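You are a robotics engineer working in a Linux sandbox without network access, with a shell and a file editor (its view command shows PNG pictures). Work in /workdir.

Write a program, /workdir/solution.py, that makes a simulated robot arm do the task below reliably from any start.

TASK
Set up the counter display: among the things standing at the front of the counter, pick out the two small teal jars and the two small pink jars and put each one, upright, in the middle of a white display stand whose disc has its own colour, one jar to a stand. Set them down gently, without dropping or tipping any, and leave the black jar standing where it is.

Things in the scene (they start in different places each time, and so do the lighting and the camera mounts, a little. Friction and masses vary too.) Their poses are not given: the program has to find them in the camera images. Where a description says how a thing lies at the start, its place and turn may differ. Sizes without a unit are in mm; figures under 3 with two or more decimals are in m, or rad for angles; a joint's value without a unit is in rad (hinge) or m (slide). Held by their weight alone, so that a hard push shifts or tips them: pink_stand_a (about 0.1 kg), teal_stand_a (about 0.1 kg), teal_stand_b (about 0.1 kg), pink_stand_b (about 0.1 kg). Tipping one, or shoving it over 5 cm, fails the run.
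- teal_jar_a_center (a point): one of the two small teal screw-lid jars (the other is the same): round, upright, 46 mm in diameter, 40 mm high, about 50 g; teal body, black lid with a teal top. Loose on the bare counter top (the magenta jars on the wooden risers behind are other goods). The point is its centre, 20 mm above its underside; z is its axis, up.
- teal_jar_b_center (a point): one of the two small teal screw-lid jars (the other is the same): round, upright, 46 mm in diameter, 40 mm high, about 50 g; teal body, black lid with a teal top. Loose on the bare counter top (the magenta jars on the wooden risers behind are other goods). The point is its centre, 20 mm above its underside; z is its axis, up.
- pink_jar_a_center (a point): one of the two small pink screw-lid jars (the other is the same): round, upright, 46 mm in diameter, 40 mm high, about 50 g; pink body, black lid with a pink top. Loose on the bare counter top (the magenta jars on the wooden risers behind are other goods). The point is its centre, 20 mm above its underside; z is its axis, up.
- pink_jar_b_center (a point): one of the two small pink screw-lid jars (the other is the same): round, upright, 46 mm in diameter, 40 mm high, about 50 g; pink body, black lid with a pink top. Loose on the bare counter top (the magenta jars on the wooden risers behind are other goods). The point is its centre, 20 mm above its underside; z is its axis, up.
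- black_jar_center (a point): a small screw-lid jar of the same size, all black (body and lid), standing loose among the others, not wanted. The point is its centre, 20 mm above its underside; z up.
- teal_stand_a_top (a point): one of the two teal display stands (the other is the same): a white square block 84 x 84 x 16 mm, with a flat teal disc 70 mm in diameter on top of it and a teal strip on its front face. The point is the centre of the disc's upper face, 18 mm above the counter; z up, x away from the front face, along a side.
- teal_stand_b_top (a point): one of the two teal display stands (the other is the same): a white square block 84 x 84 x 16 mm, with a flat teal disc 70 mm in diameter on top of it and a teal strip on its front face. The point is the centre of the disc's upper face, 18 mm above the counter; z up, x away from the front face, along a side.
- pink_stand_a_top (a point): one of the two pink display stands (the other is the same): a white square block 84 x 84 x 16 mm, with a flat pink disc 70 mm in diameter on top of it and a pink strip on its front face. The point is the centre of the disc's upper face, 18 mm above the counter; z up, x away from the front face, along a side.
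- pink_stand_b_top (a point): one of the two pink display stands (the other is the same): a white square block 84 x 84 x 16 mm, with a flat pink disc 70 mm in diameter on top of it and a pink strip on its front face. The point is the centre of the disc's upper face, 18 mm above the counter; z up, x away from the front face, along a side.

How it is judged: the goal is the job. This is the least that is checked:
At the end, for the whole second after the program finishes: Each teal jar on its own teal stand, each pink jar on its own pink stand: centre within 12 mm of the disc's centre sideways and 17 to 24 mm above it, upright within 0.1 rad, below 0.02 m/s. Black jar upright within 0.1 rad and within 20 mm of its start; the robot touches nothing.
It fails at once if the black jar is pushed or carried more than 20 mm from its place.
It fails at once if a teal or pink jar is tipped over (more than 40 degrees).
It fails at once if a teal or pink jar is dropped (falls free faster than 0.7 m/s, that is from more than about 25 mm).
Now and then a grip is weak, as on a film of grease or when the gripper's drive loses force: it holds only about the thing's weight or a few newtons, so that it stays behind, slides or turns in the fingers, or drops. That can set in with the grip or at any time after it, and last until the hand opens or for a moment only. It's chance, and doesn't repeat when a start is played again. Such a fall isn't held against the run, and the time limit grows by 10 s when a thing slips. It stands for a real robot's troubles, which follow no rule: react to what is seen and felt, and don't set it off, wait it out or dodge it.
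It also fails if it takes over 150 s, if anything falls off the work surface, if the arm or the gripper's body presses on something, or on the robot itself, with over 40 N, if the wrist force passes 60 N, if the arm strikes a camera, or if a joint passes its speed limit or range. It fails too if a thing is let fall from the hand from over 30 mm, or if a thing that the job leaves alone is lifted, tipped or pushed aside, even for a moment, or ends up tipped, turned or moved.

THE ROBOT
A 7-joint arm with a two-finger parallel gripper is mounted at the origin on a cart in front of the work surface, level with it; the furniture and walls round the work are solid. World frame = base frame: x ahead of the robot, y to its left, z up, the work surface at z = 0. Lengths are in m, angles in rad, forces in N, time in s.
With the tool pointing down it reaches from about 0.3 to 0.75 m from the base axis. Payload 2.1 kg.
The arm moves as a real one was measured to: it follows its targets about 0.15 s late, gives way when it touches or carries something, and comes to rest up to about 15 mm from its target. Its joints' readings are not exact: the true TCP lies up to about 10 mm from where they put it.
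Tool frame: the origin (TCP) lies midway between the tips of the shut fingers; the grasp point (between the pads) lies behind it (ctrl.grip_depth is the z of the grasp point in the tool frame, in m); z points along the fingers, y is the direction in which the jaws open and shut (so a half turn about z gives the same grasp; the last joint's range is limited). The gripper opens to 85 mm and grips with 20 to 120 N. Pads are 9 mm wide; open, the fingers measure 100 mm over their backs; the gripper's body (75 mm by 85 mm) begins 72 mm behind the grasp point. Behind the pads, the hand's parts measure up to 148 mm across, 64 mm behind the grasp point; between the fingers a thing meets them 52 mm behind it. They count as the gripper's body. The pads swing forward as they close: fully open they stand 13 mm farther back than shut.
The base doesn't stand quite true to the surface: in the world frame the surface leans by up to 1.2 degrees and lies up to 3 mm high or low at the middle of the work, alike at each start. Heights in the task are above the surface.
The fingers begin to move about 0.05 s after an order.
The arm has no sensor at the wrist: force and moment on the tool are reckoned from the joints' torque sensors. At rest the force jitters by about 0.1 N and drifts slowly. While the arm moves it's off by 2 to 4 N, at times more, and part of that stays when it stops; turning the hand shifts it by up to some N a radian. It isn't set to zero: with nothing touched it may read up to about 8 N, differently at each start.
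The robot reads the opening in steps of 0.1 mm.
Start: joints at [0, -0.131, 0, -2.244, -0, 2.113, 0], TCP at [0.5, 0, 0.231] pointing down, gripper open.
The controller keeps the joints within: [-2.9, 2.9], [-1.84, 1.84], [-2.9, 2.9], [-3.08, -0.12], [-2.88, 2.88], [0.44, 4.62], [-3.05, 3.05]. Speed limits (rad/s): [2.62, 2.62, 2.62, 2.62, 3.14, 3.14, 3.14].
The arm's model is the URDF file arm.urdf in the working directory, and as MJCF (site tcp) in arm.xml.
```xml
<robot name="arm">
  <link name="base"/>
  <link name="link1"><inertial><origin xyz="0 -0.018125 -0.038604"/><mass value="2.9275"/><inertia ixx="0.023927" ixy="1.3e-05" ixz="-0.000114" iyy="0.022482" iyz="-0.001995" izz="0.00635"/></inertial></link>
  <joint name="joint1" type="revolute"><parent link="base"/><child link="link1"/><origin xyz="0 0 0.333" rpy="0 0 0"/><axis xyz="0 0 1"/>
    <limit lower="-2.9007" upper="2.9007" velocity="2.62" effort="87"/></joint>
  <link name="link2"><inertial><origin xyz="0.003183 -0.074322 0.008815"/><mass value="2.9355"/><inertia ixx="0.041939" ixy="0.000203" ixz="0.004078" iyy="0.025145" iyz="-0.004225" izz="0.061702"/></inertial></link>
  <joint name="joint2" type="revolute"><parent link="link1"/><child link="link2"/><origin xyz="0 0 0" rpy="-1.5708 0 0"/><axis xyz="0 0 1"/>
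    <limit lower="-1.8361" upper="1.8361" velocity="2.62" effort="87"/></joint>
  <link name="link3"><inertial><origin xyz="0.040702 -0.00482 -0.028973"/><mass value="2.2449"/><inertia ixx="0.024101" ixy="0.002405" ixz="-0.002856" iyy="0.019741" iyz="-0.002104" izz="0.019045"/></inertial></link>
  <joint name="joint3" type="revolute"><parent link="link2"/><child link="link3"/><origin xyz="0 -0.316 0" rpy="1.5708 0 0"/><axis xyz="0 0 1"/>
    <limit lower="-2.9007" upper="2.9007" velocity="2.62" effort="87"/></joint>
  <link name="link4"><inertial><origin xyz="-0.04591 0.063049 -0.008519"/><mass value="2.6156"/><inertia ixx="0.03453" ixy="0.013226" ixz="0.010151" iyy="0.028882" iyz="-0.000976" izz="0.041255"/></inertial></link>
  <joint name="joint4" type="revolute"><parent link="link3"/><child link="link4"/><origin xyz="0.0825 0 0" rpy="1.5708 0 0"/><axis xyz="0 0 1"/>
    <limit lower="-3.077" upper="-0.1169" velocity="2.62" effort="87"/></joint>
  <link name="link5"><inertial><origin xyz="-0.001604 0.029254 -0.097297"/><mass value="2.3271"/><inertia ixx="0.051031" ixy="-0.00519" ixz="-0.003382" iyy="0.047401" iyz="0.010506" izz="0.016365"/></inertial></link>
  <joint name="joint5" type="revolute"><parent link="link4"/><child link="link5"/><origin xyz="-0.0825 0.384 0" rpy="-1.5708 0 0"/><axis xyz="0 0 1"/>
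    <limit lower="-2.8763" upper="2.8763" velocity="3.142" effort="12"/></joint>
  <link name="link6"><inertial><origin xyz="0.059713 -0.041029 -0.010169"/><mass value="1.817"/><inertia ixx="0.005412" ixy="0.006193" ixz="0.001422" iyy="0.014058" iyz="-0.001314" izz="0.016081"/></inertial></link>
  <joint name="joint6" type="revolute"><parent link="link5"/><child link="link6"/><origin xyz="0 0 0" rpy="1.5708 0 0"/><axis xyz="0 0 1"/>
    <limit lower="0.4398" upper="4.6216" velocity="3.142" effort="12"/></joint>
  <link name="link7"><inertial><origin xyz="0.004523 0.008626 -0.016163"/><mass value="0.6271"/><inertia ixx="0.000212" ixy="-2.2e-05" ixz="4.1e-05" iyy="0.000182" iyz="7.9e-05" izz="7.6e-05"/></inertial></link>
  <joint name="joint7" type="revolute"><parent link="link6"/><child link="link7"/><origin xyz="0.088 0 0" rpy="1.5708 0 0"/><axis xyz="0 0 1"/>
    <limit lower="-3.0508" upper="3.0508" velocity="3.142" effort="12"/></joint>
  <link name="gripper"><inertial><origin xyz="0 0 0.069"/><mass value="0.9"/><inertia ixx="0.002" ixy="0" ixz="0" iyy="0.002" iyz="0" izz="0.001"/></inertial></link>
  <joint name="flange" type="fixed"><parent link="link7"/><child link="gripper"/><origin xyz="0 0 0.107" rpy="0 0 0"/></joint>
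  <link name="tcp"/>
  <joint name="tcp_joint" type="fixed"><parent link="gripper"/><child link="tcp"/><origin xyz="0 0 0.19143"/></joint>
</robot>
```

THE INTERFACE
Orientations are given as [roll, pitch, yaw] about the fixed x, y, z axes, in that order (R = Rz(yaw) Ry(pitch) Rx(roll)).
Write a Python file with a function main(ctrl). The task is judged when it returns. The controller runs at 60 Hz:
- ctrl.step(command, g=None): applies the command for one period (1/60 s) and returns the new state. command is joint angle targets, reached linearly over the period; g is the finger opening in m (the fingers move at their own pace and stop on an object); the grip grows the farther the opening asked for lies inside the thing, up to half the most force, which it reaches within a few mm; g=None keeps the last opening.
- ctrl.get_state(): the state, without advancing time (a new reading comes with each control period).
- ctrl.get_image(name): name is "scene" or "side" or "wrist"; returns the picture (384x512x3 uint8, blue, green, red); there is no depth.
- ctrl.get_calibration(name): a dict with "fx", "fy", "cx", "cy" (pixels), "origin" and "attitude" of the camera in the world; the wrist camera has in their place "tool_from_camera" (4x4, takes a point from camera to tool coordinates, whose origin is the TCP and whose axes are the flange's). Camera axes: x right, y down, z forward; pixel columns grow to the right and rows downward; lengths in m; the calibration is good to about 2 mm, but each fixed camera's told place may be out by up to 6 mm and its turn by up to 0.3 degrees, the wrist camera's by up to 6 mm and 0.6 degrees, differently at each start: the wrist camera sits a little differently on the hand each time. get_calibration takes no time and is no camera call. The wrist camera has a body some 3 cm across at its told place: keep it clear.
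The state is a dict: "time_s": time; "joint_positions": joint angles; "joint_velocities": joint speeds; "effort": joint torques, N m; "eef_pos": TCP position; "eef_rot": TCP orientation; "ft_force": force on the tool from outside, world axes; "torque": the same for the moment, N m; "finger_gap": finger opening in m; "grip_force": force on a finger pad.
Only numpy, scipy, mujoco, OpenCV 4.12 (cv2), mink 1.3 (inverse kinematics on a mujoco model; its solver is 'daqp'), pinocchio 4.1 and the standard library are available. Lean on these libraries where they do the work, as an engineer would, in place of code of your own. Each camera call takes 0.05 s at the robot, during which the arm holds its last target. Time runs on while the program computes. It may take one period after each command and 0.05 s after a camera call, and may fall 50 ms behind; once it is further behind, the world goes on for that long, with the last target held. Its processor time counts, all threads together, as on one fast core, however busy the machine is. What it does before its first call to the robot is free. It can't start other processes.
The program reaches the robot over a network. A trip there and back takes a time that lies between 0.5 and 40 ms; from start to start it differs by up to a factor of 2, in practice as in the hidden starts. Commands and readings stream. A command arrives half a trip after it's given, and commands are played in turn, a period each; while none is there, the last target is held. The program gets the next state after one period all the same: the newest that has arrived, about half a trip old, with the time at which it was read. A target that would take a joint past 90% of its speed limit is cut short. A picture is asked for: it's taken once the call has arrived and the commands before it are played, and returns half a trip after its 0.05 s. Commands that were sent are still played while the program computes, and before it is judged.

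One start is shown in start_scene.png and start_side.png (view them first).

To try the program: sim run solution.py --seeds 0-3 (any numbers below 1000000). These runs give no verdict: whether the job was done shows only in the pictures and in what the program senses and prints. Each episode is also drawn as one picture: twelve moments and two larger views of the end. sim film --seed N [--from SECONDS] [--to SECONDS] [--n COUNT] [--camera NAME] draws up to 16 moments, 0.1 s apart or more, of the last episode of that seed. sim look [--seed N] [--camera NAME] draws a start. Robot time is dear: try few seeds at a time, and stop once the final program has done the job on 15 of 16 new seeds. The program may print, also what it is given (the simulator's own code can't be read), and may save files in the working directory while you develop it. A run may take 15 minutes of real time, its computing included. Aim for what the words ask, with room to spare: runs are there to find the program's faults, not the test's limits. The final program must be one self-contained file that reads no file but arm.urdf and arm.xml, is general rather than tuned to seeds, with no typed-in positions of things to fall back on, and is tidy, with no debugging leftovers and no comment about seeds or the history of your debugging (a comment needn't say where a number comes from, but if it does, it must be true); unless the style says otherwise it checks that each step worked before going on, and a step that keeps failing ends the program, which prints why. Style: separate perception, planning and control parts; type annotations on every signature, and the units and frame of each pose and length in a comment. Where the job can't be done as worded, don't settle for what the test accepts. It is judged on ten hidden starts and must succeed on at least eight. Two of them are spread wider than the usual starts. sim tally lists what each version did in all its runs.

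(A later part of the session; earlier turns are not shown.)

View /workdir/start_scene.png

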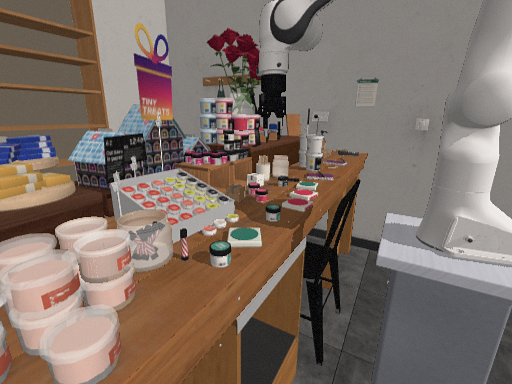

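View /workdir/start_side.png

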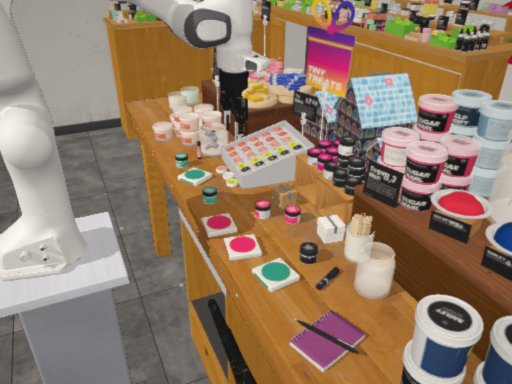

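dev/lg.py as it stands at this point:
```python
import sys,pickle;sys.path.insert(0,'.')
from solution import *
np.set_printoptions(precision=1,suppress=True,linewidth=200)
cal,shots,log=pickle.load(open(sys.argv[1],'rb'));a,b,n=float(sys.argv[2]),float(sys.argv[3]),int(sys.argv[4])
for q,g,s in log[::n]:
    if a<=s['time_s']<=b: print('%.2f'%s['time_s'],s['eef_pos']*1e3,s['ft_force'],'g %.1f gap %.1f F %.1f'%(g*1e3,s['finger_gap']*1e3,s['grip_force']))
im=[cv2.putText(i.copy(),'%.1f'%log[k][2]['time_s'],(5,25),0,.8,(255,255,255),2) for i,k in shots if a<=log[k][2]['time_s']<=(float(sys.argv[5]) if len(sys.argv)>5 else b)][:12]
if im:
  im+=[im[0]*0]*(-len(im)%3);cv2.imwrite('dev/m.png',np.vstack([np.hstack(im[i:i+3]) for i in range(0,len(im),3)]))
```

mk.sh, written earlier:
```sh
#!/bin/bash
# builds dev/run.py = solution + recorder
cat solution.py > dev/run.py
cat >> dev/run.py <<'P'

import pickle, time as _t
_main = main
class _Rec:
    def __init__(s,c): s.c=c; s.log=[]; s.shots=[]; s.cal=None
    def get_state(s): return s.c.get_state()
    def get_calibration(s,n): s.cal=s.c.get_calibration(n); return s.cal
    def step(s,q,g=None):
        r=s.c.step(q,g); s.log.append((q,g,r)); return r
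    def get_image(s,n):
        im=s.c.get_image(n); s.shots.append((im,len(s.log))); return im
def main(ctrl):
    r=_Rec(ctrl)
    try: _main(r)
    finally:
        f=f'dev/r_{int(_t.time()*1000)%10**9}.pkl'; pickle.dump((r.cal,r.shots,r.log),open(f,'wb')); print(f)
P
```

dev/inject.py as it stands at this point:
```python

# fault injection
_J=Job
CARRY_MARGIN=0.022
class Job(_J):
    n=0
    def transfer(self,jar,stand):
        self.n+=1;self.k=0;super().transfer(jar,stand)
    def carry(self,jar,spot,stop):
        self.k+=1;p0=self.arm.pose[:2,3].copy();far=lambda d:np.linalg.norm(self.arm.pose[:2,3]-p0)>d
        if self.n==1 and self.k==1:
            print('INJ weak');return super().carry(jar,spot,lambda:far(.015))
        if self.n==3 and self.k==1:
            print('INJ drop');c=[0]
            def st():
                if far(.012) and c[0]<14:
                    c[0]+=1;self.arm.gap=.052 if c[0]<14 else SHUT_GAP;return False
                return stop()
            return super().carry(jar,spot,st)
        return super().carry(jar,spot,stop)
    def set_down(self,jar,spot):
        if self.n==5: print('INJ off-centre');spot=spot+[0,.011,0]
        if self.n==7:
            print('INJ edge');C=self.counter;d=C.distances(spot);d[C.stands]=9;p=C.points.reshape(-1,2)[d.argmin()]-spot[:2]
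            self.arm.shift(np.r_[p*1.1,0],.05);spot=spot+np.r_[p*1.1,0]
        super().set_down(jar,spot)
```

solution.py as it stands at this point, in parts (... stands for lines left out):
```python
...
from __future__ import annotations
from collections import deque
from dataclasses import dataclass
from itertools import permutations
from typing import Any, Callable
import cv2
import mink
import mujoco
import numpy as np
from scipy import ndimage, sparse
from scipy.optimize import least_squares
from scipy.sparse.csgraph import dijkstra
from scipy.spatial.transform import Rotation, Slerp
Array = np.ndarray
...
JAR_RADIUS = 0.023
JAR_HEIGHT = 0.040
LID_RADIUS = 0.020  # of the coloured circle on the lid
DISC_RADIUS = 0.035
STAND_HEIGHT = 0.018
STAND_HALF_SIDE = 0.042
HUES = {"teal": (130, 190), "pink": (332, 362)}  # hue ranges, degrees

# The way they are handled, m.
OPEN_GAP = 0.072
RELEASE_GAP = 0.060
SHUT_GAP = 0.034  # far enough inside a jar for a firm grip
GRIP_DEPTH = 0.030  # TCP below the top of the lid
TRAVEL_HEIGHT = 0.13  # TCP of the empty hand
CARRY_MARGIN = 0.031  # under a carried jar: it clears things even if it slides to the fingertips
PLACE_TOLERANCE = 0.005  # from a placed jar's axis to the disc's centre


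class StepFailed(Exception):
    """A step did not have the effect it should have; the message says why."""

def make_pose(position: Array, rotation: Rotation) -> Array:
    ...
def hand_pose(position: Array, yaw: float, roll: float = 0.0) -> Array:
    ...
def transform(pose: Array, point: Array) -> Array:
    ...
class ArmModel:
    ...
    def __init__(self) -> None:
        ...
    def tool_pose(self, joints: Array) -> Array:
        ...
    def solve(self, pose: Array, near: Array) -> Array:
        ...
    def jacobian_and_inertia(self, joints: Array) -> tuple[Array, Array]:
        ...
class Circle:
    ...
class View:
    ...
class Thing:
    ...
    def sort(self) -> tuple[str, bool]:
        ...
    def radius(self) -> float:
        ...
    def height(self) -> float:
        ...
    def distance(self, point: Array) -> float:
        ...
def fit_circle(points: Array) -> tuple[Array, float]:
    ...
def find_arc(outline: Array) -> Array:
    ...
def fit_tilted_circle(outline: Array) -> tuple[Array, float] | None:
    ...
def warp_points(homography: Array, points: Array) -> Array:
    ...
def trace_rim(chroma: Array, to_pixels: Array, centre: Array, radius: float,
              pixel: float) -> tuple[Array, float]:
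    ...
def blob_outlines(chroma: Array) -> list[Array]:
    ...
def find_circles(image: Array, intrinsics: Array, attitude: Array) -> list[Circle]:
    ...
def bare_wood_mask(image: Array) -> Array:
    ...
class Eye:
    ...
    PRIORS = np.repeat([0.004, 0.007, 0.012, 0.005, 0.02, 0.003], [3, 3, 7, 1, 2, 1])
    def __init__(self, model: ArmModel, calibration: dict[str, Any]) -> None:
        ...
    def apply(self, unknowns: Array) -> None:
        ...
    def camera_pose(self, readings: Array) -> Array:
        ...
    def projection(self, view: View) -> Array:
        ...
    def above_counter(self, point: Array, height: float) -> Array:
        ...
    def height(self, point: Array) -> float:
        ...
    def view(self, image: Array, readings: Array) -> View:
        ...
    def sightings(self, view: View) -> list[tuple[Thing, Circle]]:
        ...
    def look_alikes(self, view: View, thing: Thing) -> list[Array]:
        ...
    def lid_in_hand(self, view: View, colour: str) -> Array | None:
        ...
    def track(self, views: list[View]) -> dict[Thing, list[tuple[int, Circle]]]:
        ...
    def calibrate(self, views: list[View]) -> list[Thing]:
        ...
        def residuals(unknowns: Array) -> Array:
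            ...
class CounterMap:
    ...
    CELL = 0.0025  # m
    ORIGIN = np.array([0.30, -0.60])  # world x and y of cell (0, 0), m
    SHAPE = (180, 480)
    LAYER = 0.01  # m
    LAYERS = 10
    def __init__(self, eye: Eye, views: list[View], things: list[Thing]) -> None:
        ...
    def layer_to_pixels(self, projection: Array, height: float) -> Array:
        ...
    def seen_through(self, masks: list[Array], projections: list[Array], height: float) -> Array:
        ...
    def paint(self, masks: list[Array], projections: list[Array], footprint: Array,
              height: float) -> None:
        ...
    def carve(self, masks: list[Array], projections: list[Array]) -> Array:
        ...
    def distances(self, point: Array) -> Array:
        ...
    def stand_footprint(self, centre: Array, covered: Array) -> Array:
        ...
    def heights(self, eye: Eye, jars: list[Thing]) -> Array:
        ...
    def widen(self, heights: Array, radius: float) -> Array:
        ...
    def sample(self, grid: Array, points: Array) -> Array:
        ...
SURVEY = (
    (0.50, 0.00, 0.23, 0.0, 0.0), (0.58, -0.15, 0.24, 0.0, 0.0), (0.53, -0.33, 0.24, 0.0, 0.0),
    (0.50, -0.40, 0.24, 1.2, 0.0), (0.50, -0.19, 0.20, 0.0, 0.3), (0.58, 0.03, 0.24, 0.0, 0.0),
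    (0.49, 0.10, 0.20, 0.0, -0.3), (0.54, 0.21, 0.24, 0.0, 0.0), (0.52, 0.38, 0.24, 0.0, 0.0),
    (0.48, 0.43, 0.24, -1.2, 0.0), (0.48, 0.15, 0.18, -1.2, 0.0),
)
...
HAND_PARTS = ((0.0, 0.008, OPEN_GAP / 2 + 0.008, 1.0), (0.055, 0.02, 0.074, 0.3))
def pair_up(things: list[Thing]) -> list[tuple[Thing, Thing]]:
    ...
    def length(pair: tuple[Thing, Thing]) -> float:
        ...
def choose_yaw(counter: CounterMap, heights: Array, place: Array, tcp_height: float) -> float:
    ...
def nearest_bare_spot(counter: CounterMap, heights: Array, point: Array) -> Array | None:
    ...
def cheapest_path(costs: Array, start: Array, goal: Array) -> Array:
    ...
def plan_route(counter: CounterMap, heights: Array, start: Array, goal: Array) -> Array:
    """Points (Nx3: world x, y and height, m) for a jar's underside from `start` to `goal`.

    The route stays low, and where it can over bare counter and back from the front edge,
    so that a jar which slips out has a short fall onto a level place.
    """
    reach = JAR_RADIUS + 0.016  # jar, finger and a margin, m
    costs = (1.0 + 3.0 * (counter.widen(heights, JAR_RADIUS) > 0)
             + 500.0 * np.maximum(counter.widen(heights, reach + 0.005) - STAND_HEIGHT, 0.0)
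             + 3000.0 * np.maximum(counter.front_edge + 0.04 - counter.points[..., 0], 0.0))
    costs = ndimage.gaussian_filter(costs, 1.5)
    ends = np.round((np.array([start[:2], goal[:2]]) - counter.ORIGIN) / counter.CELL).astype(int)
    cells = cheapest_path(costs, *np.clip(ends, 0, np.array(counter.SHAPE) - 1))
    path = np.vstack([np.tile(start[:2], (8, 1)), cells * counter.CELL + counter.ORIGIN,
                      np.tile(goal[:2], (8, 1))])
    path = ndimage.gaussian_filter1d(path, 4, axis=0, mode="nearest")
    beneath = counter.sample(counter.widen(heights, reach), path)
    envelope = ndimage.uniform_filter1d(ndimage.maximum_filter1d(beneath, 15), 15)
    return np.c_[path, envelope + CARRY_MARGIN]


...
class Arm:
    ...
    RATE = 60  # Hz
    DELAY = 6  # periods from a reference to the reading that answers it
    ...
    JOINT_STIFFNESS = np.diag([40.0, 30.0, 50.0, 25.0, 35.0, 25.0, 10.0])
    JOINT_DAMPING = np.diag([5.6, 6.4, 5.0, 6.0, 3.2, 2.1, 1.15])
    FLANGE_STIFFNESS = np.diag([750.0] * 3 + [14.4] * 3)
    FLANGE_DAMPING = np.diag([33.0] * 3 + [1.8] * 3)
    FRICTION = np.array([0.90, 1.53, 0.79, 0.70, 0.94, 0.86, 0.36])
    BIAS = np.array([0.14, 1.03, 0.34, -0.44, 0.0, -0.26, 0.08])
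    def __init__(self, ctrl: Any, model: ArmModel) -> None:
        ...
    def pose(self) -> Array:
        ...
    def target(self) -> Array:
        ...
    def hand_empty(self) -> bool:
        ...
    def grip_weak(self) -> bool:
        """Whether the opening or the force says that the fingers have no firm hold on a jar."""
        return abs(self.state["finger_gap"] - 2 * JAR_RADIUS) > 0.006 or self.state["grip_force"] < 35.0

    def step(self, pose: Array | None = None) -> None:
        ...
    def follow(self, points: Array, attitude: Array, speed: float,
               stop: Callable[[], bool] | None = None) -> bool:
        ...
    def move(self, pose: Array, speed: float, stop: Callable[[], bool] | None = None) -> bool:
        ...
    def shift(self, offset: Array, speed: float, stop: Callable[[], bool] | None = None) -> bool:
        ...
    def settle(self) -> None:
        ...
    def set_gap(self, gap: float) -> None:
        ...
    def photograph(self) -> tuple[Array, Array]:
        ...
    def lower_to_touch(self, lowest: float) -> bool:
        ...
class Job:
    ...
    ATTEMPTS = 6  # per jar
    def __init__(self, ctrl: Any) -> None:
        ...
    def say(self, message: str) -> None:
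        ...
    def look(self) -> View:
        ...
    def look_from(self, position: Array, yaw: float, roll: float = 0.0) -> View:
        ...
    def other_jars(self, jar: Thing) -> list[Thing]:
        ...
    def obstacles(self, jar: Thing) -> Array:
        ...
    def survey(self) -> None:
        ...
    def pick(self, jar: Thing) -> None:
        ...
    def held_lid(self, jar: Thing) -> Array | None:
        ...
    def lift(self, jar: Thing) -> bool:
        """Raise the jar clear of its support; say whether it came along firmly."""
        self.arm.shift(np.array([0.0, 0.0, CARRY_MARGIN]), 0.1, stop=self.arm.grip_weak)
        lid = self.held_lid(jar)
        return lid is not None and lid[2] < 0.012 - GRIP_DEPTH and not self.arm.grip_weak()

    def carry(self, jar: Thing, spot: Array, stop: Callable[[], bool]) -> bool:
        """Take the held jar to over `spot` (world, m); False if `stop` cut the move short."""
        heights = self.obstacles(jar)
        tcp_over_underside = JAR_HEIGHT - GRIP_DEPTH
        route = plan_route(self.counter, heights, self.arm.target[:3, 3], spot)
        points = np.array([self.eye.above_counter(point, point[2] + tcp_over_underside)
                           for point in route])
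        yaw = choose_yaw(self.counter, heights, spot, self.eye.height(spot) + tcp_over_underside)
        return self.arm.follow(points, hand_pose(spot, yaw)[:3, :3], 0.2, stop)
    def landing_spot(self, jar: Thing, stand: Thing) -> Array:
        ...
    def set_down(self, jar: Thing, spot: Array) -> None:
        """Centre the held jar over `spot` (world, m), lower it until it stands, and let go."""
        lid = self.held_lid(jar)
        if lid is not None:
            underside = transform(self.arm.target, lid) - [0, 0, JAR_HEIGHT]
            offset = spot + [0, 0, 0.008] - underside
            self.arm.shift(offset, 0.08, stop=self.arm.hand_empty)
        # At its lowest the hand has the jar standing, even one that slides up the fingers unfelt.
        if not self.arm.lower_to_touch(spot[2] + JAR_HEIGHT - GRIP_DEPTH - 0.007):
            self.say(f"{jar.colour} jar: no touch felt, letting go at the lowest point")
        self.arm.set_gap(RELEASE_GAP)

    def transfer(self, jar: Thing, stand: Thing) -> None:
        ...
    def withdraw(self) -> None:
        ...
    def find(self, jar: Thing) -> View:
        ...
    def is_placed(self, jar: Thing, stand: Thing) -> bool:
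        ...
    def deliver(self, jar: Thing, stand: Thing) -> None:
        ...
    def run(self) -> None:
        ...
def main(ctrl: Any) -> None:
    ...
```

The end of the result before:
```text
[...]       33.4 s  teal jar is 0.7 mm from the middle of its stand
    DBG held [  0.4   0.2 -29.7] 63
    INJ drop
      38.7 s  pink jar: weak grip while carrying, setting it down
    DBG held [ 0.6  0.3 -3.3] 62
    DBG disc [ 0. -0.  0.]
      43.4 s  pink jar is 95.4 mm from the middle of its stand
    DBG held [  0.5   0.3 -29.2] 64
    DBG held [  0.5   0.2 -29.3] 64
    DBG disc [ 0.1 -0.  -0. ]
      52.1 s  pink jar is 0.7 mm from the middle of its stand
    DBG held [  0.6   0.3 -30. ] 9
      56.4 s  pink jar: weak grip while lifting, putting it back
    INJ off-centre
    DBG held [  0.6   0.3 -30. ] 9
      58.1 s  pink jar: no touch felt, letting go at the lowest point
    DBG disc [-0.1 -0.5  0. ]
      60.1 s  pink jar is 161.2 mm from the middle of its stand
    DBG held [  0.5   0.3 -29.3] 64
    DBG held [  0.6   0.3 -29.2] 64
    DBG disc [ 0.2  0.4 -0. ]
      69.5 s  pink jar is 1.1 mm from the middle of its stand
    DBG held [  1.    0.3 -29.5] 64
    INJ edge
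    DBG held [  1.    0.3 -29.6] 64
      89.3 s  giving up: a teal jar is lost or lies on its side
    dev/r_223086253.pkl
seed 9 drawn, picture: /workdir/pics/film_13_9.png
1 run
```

```bash
cd /workdir; python3 dev/lg.py dev/r_223086253.pkl 19.5 22.6 8| cut -c1-90;echo;  python3 dev/lg.py dev/r_223086253.pkl 38 43 8| cut -c1-90; echo;python3 dev/lg.py dev/r_223086253.pkl 55 59 8| cut -c1-90; echo; python3 dev/lg.py dev/r_223086253.pkl 78 83 8 90| cut -c1-90
```

View /workdir/dev/m.png

```text
19.62 [ 538.9 -199.8    9.3] [-1.  -0.7 -1.5] g 72.0 gap 72.0 F 0.0
19.82 [ 538.8 -199.8    9.2] [-1.  -0.9 -1.7] g 34.0 gap 67.3 F 0.0
19.96 [ 538.8 -199.8    9.1] [-1.2 -0.9 -1.9] g 34.0 gap 47.3 F 0.0
20.09 [ 540.5 -200.6   10.3] [-1.7 -1.  -2. ] g 34.0 gap 43.5 F 63.9
20.23 [ 540.2 -200.5    9.7] [-1.3 -0.8 -2.2] g 34.0 gap 43.9 F 52.1
20.36 [ 539.5 -200.3    9.5] [-1.3 -0.5 -2.2] g 34.0 gap 45.3 F 9.7
20.49 [ 539.2 -200.2    9.5] [-2.  -1.5 -1.9] g 34.0 gap 45.3 F 9.0
20.68 [ 539.1 -200.2    9.5] [-1.2 -1.1 -1.5] g 34.0 gap 45.3 F 9.0
20.82 [ 539.1 -200.2    9.5] [-1.2 -1.5 -1.6] g 34.0 gap 45.3 F 9.0
21.01 [ 539.1 -200.2    9.5] [-0.9 -1.5 -1.5] g 34.0 gap 45.3 F 9.0
21.14 [ 539.2 -200.3    9.8] [-1.1 -1.2 -2.6] g 34.0 gap 45.3 F 9.0
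21.27 [ 539.3 -200.3   13. ] [-1.8 -0.7 -2.1] g 34.0 gap 45.3 F 9.0
21.41 [ 539.5 -200.4   15.7] [-1.1 -0.2 -1.8] g 34.0 gap 45.3 F 9.0
21.54 [ 538.9 -200.3   15. ] [-1.7  0.3 -3.3] g 34.0 gap 45.3 F 9.0
21.68 [ 538.7 -200.2   13.7] [-1.8  0.  -2.4] g 34.0 gap 45.3 F 9.0
21.81 [ 538.7 -200.2   11.7] [-1.4 -0.1 -2. ] g 34.0 gap 45.3 F 9.0
21.94 [ 538.6 -200.1    9.3] [-1.7 -0.2 -2.7] g 34.0 gap 45.3 F 9.0
22.07 [ 538.8 -200.2    8. ] [-1.  -0.7 -0.5] g 34.0 gap 45.4 F 9.0
22.21 [ 538.9 -200.2    7. ] [-1.4 -0.4  0.1] g 34.0 gap 45.4 F 9.0
22.34 [ 538.9 -200.1    5.1] [-1.7 -1.  -1.2] g 34.0 gap 45.4 F 9.0
22.48 [ 538.9 -200.1    2.7] [-0.6 -0.4 -1.5] g 60.0 gap 47.9 F 0.0

38.12 [ 425.8 -214.4   28.4] [-0.8 -0.6 -3.3] g 34.0 gap 43.5 F 63.3
38.25 [ 428.2 -212.1   29. ] [-2.  -1.4 -2.1] g 34.0 gap 43.5 F 63.3
38.38 [ 434.2 -204.9   29.7] [-0.9 -2.1 -1.4] g 34.0 gap 43.5 F 63.3
38.52 [ 438.  -189.8   29.4] [-1.6 -2.5 -1.7] g 52.0 gap 51.5 F 0.0
38.65 [ 438.4 -168.4   30.2] [-1.8 -0.5 -5.4] g 34.0 gap 52.0 F 0.1
38.87 [ 438.4 -150.3   39.2] [-0.4  0.4 -3. ] g 34.0 gap 40.5 F 60.5
39.00 [ 437.  -153.3   39.1] [-0.8 -0.7 -2.1] g 34.0 gap 40.5 F 60.6
39.13 [ 437.7 -151.6   39.1] [-0.8 -1.3 -2.8] g 34.0 gap 40.5 F 60.6
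39.27 [ 437.9 -150.9   38.6] [-1.  -2.3 -2.1] g 34.0 gap 40.5 F 60.6
39.40 [ 437.8 -150.8   36.2] [-2.2 -1.5 -1.9] g 34.0 gap 40.5 F 60.6
39.53 [ 438.9 -151.1   35. ] [-2.4 -0.8  0.5] g 34.0 gap 40.5 F 61.0
39.67 [ 439.6 -151.3   35. ] [-2.  -2.3  2.2] g 34.0 gap 40.5 F 61.2
39.80 [ 439.9 -151.4   35. ] [-2.  -2.7  2.5] g 34.0 gap 40.5 F 61.4
39.93 [ 440.  -151.5   35. ] [-3.3 -2.   2.8] g 34.0 gap 40.5 F 61.4
40.07 [ 440.  -151.5   35. ] [-3.3 -2.1  3.2] g 34.0 gap 40.5 F 61.5
40.27 [ 440.  -151.5   34.9] [-3.3 -2.2  4.2] g 34.0 gap 40.5 F 61.6
40.40 [ 440.  -151.5   34.9] [-3.3 -2.2  4.2] g 34.0 gap 40.5 F 61.6
40.53 [ 437.5 -150.6   35.6] [-1.9 -1.9 -2.8] g 34.0 gap 40.5 F 60.6
40.67 [ 436.2 -149.9   38. ] [-2.4 -2.3 -2.7] g 34.0 gap 40.5 F 60.6
40.80 [ 436.3 -149.9   38.7] [-2.  -2.4 -2.9] g 34.0 gap 40.5 F 60.6
40.93 [ 436.4 -150.    38.7] [-2.1 -2.7 -3.1] g 34.0 gap 40.5 F 60.6
41.07 [ 436.8 -150.1   38.2] [-2.6 -2.2 -2. ] g 34.0 gap 40.5 F 60.6
41.20 [ 436.8 -150.    35.4] [-1.9 -2.7 -1.9] g 34.0 gap 40.5 F 60.6
41.33 [ 437.6 -150.3   35. ] [-3.  -2.   0.2] g 34.0 gap 40.5 F 61.1
41.47 [ 437.7 -150.3   35. ] [-2.6 -2.3 -1.5] g 34.0 gap 40.5 F 60.8
41.60 [ 437.7 -150.3   35. ] [-2.6 -2.1 -1.6] g 60.0 gap 40.5 F 60.8
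41.73 [ 437.6 -150.3   35. ] [-2.9 -1.8 -2.4] g 60.0 gap 57.7 F 0.0
41.87 [ 437.6 -150.3   35. ] [-2.6 -1.9 -2.2] g 60.0 gap 60.1 F 0.0
42.00 [ 437.6 -150.3   35. ] [-2.9 -2.2 -2.1] g 60.0 gap 60.1 F 0.0
42.13 [ 437.6 -150.3   35.8] [-3.6 -1.2 -3.3] g 60.0 gap 60.1 F 0.0
42.27 [ 437.2 -150.4   47.3] [-2.5 -2.5 -4.3] g 60.0 gap 60.1 F 0.0
42.40 [ 437.5 -150.9   73.3] [-3.  -2.2 -2.7] g 60.0 gap 60.1 F 0.0
42.53 [ 437.4 -151.4  102.7] [-2.4 -2.2 -0.8] g 60.0 gap 60.1 F 0.0
42.67 [ 436.9 -151.6  122. ] [-2.2 -2.  -0.9] g 60.0 gap 60.1 F 0.0
42.80 [ 436.6 -151.6  126.7] [-1.9 -2.3 -2.4] g 72.0 gap 60.1 F 0.0
42.93 [ 436.5 -151.6  126.7] [-1.6 -2.4 -2. ] g 72.0 gap 72.0 F 0.0

55.02 [471.9 110.9  11.7] [-1.4 -1.6 -1.9] g 72.0 gap 72.0 F 0.0
55.16 [471.9 110.9  10.8] [-1.2 -1.2 -2.3] g 72.0 gap 72.0 F 0.0
55.29 [471.9 110.9  10.8] [-1.1 -1.3 -2. ] g 72.0 gap 72.0 F 0.0
55.49 [471.8 110.9  10.7] [-0.9 -1.  -1.9] g 34.0 gap 72.0 F 0.0
55.62 [471.8 110.9  10.6] [-0.8 -1.1 -1.9] g 34.0 gap 54.8 F 0.0
55.76 [473.7 111.3  12. ] [-0.4 -0.7 -2.1] g 34.0 gap 43.5 F 63.7
55.89 [473.2 111.2  11.1] [-1.1 -1.6 -0.4] g 34.0 gap 43.5 F 64.3
56.02 [472.7 111.1  10.7] [-1.8 -0.5 -2. ] g 34.0 gap 45.3 F 9.9
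56.16 [472.3 111.   10.9] [-1.2 -0.4 -2.4] g 34.0 gap 45.3 F 9.1
56.29 [472.3 111.   10.9] [-0.8 -1.  -2.4] g 34.0 gap 45.3 F 9.1
56.48 [472.3 111.   10.9] [-1.  -1.1 -3. ] g 34.0 gap 45.3 F 9.1
56.67 [472.3 111.   10.9] [-1.2 -1.  -2.9] g 34.0 gap 45.3 F 9.1
56.81 [472.3 110.9  10.9] [-1.3 -1.  -3.2] g 34.0 gap 45.3 F 9.1
56.94 [472.1 113.1  12.4] [-0.7 -0.9 -2.1] g 34.0 gap 45.3 F 9.1
57.08 [472.1 118.9  15.9] [-1.8 -0.6 -1.7] g 34.0 gap 45.3 F 9.1
57.21 [472.  121.2  17.2] [-1.1 -1.1 -1.8] g 34.0 gap 45.3 F 9.1
57.34 [471.7 121.1  16.3] [-0.9 -2.  -1.3] g 34.0 gap 45.3 F 9.1
57.48 [471.6 121.1  14.4] [-1.5 -1.5 -1.5] g 34.0 gap 45.3 F 9.1
57.61 [471.4 121.1  12. ] [-1.4 -0.8 -2.8] g 34.0 gap 45.3 F 9.1
57.74 [471.6 121.1  10.1] [-1.2 -1.  -0.8] g 34.0 gap 45.4 F 8.9
57.88 [471.9 121.3   9.2] [-1.6 -0.5 -0.3] g 34.0 gap 45.4 F 9.1
58.01 [472.  121.3   7.8] [ 0.2 -1.2  0.2] g 34.0 gap 45.4 F 9.1
58.14 [472.1 121.4   5.7] [-1.3 -1.6 -0.9] g 34.0 gap 45.4 F 9.1
58.27 [471.9 121.3   3.8] [-2.5  0.  -1.7] g 60.0 gap 55.1 F 0.0
58.41 [471.6 121.2   3.2] [-1.8  0.6 -1.5] g 60.0 gap 60.1 F 0.0
58.54 [471.6 121.2   3.1] [-1.4  0.5 -1. ] g 60.0 gap 60.1 F 0.0
58.67 [471.7 121.3   3.5] [-1.   0.4 -1.5] g 60.0 gap 60.1 F 0.0
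58.81 [472.4 121.3  12.4] [-2.1  0.1 -3.9] g 60.0 gap 60.1 F 0.0
58.94 [473.1 121.1  36.1] [-1.1 -0.8 -3.6] g 60.0 gap 60.1 F 0.0

78.03 [541.6  44.5  49.8] [-1.4 -0.3 -2.1] g 34.0 gap 43.5 F 64.3
78.17 [541.3  34.2  49.7] [-1.6 -0.5 -3.3] g 34.0 gap 43.5 F 64.3
78.30 [541.3  26.1  49.7] [-1.3 -0.2 -2.5] g 34.0 gap 43.5 F 64.3
78.43 [541.3  20.1  49.5] [-2.1 -0.7 -2. ] g 34.0 gap 43.5 F 64.3
78.57 [541.   16.   49.5] [-1.1 -0.6 -2.5] g 34.0 gap 43.5 F 64.3
78.70 [540.8  13.7  49.6] [-1.6 -1.3 -2.7] g 34.0 gap 43.5 F 64.3
78.83 [540.7  12.6  49.6] [-1.9 -0.9 -2.2] g 34.0 gap 43.5 F 64.3
78.97 [540.7  12.5  49.5] [-1.8 -0.8 -2.2] g 34.0 gap 43.5 F 64.3
79.10 [540.7  12.5  49.5] [-1.9 -0.6 -2.2] g 34.0 gap 43.5 F 64.3
79.23 [540.8  12.5  49.6] [-2.4 -0.4 -2.5] g 34.0 gap 43.5 F 64.3
79.37 [542.5  12.6  50.5] [-3.2 -0.6 -1.9] g 34.0 gap 43.5 F 64.3
79.50 [546.   12.6  51. ] [-1.2 -1.5 -2.9] g 34.0 gap 43.5 F 64.3
79.63 [550.7  12.7  50.9] [-1.8 -0.9 -2.4] g 34.0 gap 43.5 F 64.3
79.77 [556.7  12.7  50.7] [-1.7 -0.8 -2. ] g 34.0 gap 43.5 F 64.3
79.90 [563.3  12.8  50.6] [-2.4 -1.6 -3.5] g 34.0 gap 43.5 F 64.3
80.03 [569.9  12.9  50.7] [-2.1 -0.6 -2. ] g 34.0 gap 43.5 F 64.3
80.17 [576.   12.9  50.8] [-1.5 -0.  -2.9] g 34.0 gap 43.5 F 64.3
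80.30 [581.1  12.9  50.8] [-1.5 -1.  -1.7] g 34.0 gap 43.5 F 64.3
80.43 [584.8  13.   50.8] [-0.8 -0.6 -1.6] g 34.0 gap 43.5 F 64.3
80.57 [587.   13.   50.7] [-1.7 -0.8 -1.6] g 34.0 gap 43.5 F 64.3
80.70 [587.9  13.   50.7] [-2.   0.2 -2.3] g 34.0 gap 43.5 F 64.3
80.83 [588.   12.9  50.7] [-1.9  0.1 -2.1] g 34.0 gap 43.5 F 64.3
80.97 [588.   12.9  50.7] [-2.   0.1 -2.1] g 34.0 gap 43.5 F 64.3
81.17 [587.9  12.8  50.7] [-2.2  0.3 -1.8] g 34.0 gap 43.5 F 64.3
81.30 [587.5  12.8  48. ] [-1.3 -0.8 -1.9] g 34.0 gap 43.5 F 64.3
81.43 [587.4  12.9  40.6] [-1.4 -0.1 -2.6] g 34.0 gap 43.5 F 64.3
81.57 [587.3  12.9  36.4] [-1.4 -0.9 -3.3] g 34.0 gap 43.5 F 64.3
81.70 [587.2  13.   35.6] [-1.2 -0.4 -2.6] g 34.0 gap 43.5 F 64.3
81.83 [587.2  13.   33.8] [-0.7 -0.9 -2.2] g 34.0 gap 43.5 F 64.3
81.97 [587.2  13.   31.6] [-2.1  0.3 -1.9] g 34.0 gap 43.5 F 64.3
82.10 [587.2  13.   29.4] [-1.7 -0.3 -1.8] g 34.0 gap 43.5 F 64.3
82.23 [587.8  13.1  29.4] [-2.2 -0.3 -2.8] g 34.0 gap 43.5 F 64.5
82.37 [587.7  13.1  29.3] [-2.5 -0.7 -2. ] g 34.0 gap 43.5 F 64.3
82.50 [587.7  13.1  29.3] [-2.3 -0.6 -1.8] g 60.0 gap 43.5 F 64.4
82.63 [587.7  13.1  29.3] [-2.8 -0.2 -2.4] g 60.0 gap 58.1 F 0.0
82.77 [587.7  13.1  29.3] [-2.6 -0.3 -2.2] g 60.0 gap 60.1 F 0.0
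82.90 [587.7  13.1  29.3] [-2.8 -0.6 -2.2] g 60.0 gap 60.1 F 0.0
```

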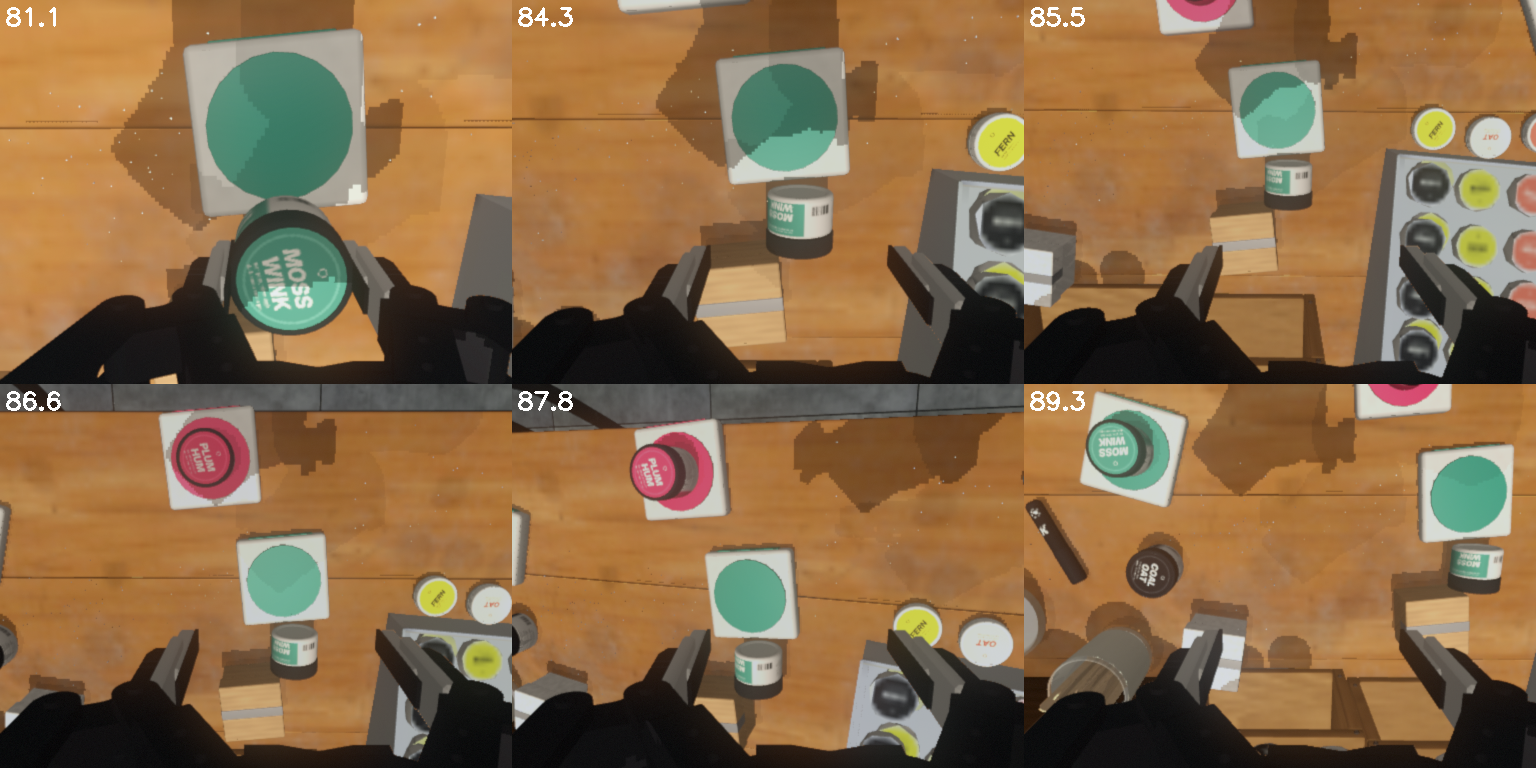

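```bash
cd /workdir; python3 - <<'E'
import re
s=open('solution.py').read()
def rep(a,b):
    global s
    assert a in s,a
    s=s.replace(a,b)
s=re.sub(r' *print\("DBG.*\n','',s)
rep("CARRY_MARGIN = 0.031","CARRY_MARGIN = 0.034")
rep("2 * JAR_RADIUS) > 0.006","2 * JAR_RADIUS) > 0.0045")
rep('''    costs = (1.0 + 3.0 * (counter.widen(heights, JAR_RADIUS) > 0)
''','''    uneven = (counter.widen(heights, JAR_RADIUS) > 0) & ~ndimage.binary_erosion(counter.stands, iterations=3)
    costs = (1.0 + 1.0 * counter.stands + 7.0 * uneven
''')
i=s.index("        lid = self.held_lid(jar)\n        if lid is not None:\n            underside");j=s.index("        self.arm.set_gap(RELEASE_GAP)")
s=s[:i]+'''        lid = self.held_lid(jar)
        standing = False
        if lid is not None:
            to_spot = spot + [0, 0, JAR_HEIGHT] - transform(self.arm.pose, lid)
            standing = to_spot[2] > -0.002 and np.linalg.norm(to_spot[:2]) < PLACE_TOLERANCE
            if not standing:
                self.arm.shift(to_spot + [0, 0, 0.008], 0.08, stop=self.arm.hand_empty)
        # At its lowest the hand has the jar standing, even one that slides up the fingers unfelt.
        lowest = spot[2] + JAR_HEIGHT - GRIP_DEPTH - 0.007
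        if not (standing or self.arm.hand_empty() or self.arm.lower_to_touch(lowest)):
            self.say(f"{jar.colour} jar: no touch felt, letting go at the lowest point")
'''+s[j:]
open('solution.py','w').write(s)
E
cat > dev/inject.py <<'E'

# fault injection
_J=Job
class Job(_J):
    n=0
    def carry(self,jar,spot,stop):
        self.n+=1;p0=self.arm.pose[:2,3].copy();far=lambda d:np.linalg.norm(self.arm.pose[:2,3]-p0)>d
        bare=lambda:self.counter.sample(W,self.arm.pose[None,:2,3])[0]==0
        W=self.counter.widen(self.obstacles(jar),.04)
        if self.n==1:
            print('INJ weak');return super().carry(jar,spot,lambda:far(.015))
        if self.n>=4 and not hasattr(self,'dropped') and jar.distance(spot)>.2:
            c=[0]
            def st():
                if (c[0] or far(.05) and bare()) and c[0]<16:
                    if not c[0]: print('INJ drop');self.dropped=1
                    c[0]+=1;self.arm.gap=.052 if c[0]<16 else SHUT_GAP;return False
                return stop()
            return super().carry(jar,spot,st)
        return super().carry(jar,spot,stop)
    def set_down(self,jar,spot):
        if self.n==3 and not hasattr(self,'off'): print('INJ off-centre');spot=spot+[0,.011,0];self.off=1
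        super().set_down(jar,spot)
E
dev/mk.sh; cat dev/run.py dev/inject.py > dev/run_inj.py; sim run dev/run_inj.py --seeds 10; python3 dev/off.py $(ls dev/r_* | head -6) >/dev/null
```

View /workdir/dev/m.png

```text
seed 10: ran (72.23 s, 1.23 s of it while the program computed)
  peaks (forces smoothed over 0.04 s; joint_speed as a share of its limit): {'wrist_N': 8.89, 'joint_speed': 0.64}
  printed:
    INJ weak
      22.5 s  teal jar: weak grip while carrying, setting it down
      27.6 s  teal jar is 89.4 mm from the middle of its stand
    INJ off-centre
      37.4 s  teal jar is 9.9 mm from the middle of its stand
      45.5 s  teal jar is 0.9 mm from the middle of its stand
      55.3 s  teal jar is 1.3 mm from the middle of its stand
    INJ drop
      61.9 s  pink jar: weak grip while carrying, setting it down
      62.5 s  pink jar: it slipped out of the hand
      70.8 s  giving up: a pink jar is lost or lies on its side
    dev/r_223212865.pkl
seed 10 drawn, picture: /workdir/pics/film_14_10.png
1 run
```

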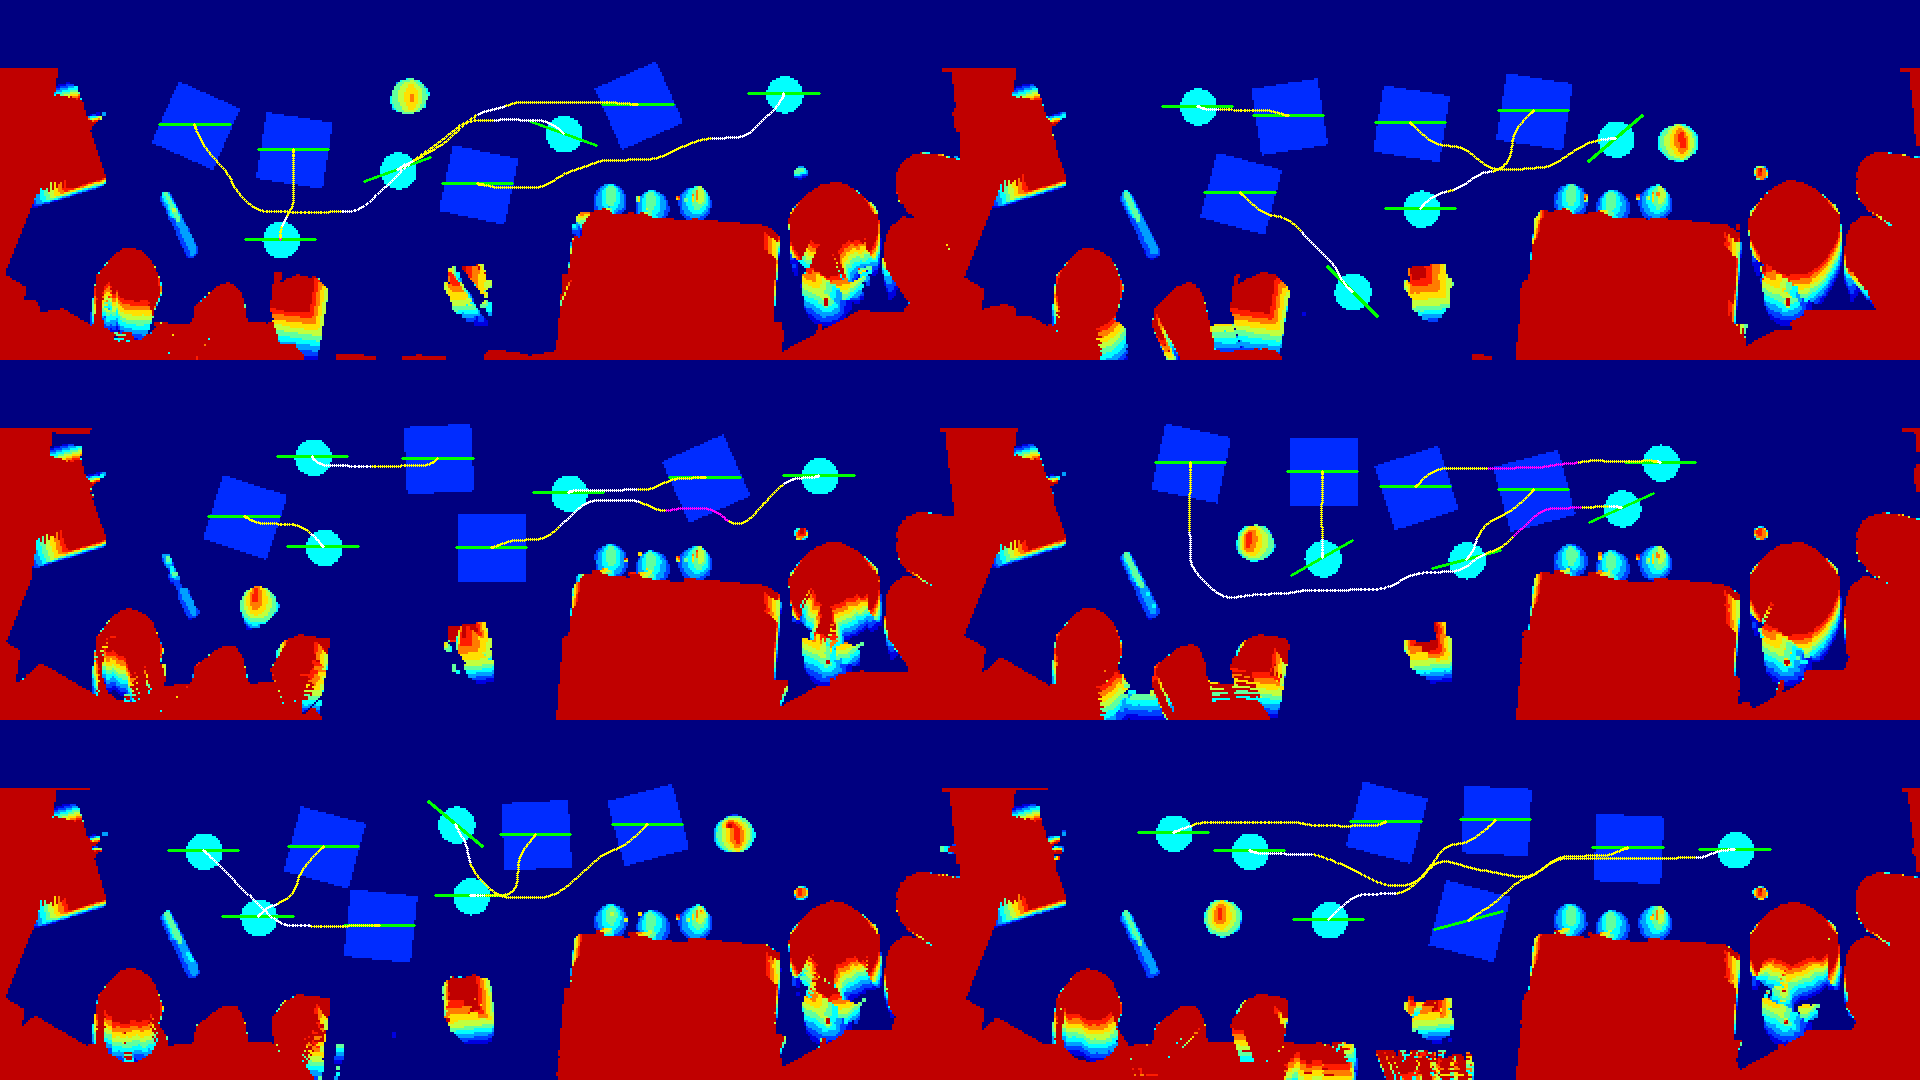

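```bash
cd /workdir; python3 dev/lg.py dev/r_223212865.pkl 60.5 64 4 71| cut -c1-90
```

View /workdir/dev/m.png

```text
60.50 [434.7 276.9  45.6] [0.5 4.6 1.4] g 34.0 gap 43.3 F 64.1
60.57 [434.7 276.8  47. ] [0.9 4.2 1.2] g 34.0 gap 43.3 F 64.1
60.63 [434.5 276.7  48.9] [1.  3.7 1.3] g 34.0 gap 43.3 F 64.1
60.70 [434.4 276.2  51.5] [1.3 4.2 1.1] g 34.0 gap 43.3 F 64.1
60.77 [434.3 275.2  54.7] [1.4 3.9 0.9] g 34.0 gap 43.3 F 64.1
60.83 [434.1 273.6  58.5] [0.1 5.  1.6] g 34.0 gap 43.3 F 64.1
60.90 [433.8 271.3  62.9] [0.1 4.6 1.1] g 34.0 gap 43.3 F 64.1
60.97 [433.4 268.1  67.7] [0.3 4.6 1.6] g 34.0 gap 43.3 F 64.1
61.03 [433.  264.1  72.8] [2.  4.6 0.9] g 34.0 gap 43.3 F 64.1
61.10 [432.8 259.3  78.3] [1.  4.3 2. ] g 34.0 gap 43.3 F 64.1
61.17 [433.  253.6  84.1] [0.7 4.3 1.7] g 34.0 gap 43.3 F 64.1
61.23 [433.6 245.9  86.4] [0.9 5.  1.7] g 34.0 gap 43.3 F 64.2
61.30 [433.9 236.   86. ] [1.3 4.9 2.2] g 34.0 gap 43.3 F 64.2
61.37 [434.  225.2  85.2] [1.3 4.2 2.2] g 34.0 gap 43.3 F 64.2
61.43 [433.9 214.   84.5] [0.4 4.5 2.1] g 34.0 gap 43.3 F 64.2
61.50 [433.1 202.6  84.5] [ 1.1  2.9 -0.6] g 34.0 gap 43.3 F 64.1
61.57 [432.7 191.9  88.4] [0.2 4.1 1.3] g 52.0 gap 43.3 F 64.1
61.63 [433.7 181.1  94.1] [0.2 4.7 2. ] g 52.0 gap 50.6 F 0.0
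61.70 [435.8 169.8 100.5] [1.7 4.3 2.2] g 52.0 gap 52.0 F 0.0
61.77 [437.9 157.8 105.3] [1.9 5.  3.4] g 52.0 gap 52.0 F 0.0
61.83 [438.7 144.3 106.3] [-0.1  3.5  3.4] g 34.0 gap 51.4 F 0.0
61.90 [439.9 131.4 105.4] [1.6 1.1 3.5] g 34.0 gap 42.3 F 0.0
62.06 [440.1 126.2 102.1] [0.1 3.6 2.7] g 34.0 gap 33.9 F 0.0
62.12 [439.5 128.7 101.4] [0.3 5.5 2.2] g 34.0 gap 33.9 F 0.0
62.19 [439.7 128.9 101.4] [0.3 3.9 2.6] g 34.0 gap 33.9 F 0.0
62.26 [440.4 127.6 101.7] [0.8 4.3 2.5] g 34.0 gap 33.9 F 0.0
62.33 [441.  126.1 101.8] [0.5 4.  2.2] g 34.0 gap 33.9 F 0.0
62.39 [441.2 125.4 101.8] [-0.1  4.1  2.1] g 34.0 gap 33.9 F 0.0
62.52 [441.2 125.4 101.8] [-0.   4.   2.2] g 34.0 gap 33.9 F 0.0
62.58 [441.2 125.4 101.8] [-0.   4.   2.2] g 34.0 gap 33.9 F 0.0
62.65 [441.1 125.4 102.6] [0.7 4.  1.9] g 34.0 gap 33.9 F 0.0
62.72 [441.1 125.3 105.6] [0.7 4.2 1.7] g 34.0 gap 33.9 F 0.0
62.78 [441.1 125.3 111. ] [1.2 3.6 1.4] g 34.0 gap 33.9 F 0.0
62.85 [441.1 125.3 117.8] [1.8 3.6 2.1] g 34.0 gap 33.9 F 0.0
62.92 [441.1 125.2 124.3] [0.9 3.7 2.3] g 34.0 gap 33.9 F 0.0
62.98 [441.  125.1 129. ] [1.  4.2 2.5] g 34.0 gap 33.9 F 0.0
63.05 [440.8 125.  131.1] [0.6 4.3 2.3] g 34.0 gap 33.9 F 0.0
63.12 [440.7 125.  131. ] [0.7 4.3 2.5] g 72.0 gap 34.5 F 0.0
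63.18 [440.4 124.9 130.4] [0.6 4.  2.1] g 72.0 gap 43.7 F 0.0
63.25 [440.3 124.9 130.3] [0.7 3.9 1.7] g 72.0 gap 53.7 F 0.0
63.32 [440.4 124.9 130.3] [1.3 3.9 1.8] g 72.0 gap 63.6 F 0.0
63.38 [440.3 124.9 130.3] [1.1 4.  1.9] g 72.0 gap 71.7 F 0.0
63.45 [440.3 125.  130.3] [1.3 4.3 1.8] g 72.0 gap 72.0 F 0.0
63.52 [440.3 125.  130.3] [1.5 4.5 1.7] g 72.0 gap 72.0 F 0.0
63.58 [440.3 125.1 130.3] [1.4 4.7 1.9] g 72.0 gap 72.0 F 0.0
63.65 [440.3 125.1 130.3] [1.5 4.7 1.9] g 72.0 gap 72.0 F 0.0
63.72 [440.3 125.1 130.3] [1.5 4.8 2. ] g 72.0 gap 72.0 F 0.0
63.78 [440.3 125.1 130.3] [1.4 4.8 2.1] g 72.0 gap 72.0 F 0.0
63.92 [440.3 125.2 130.3] [1.5 4.7 2.4] g 72.0 gap 72.0 F 0.0
63.98 [440.3 125.2 130.3] [1.3 4.6 2.3] g 72.0 gap 72.0 F 0.0
```

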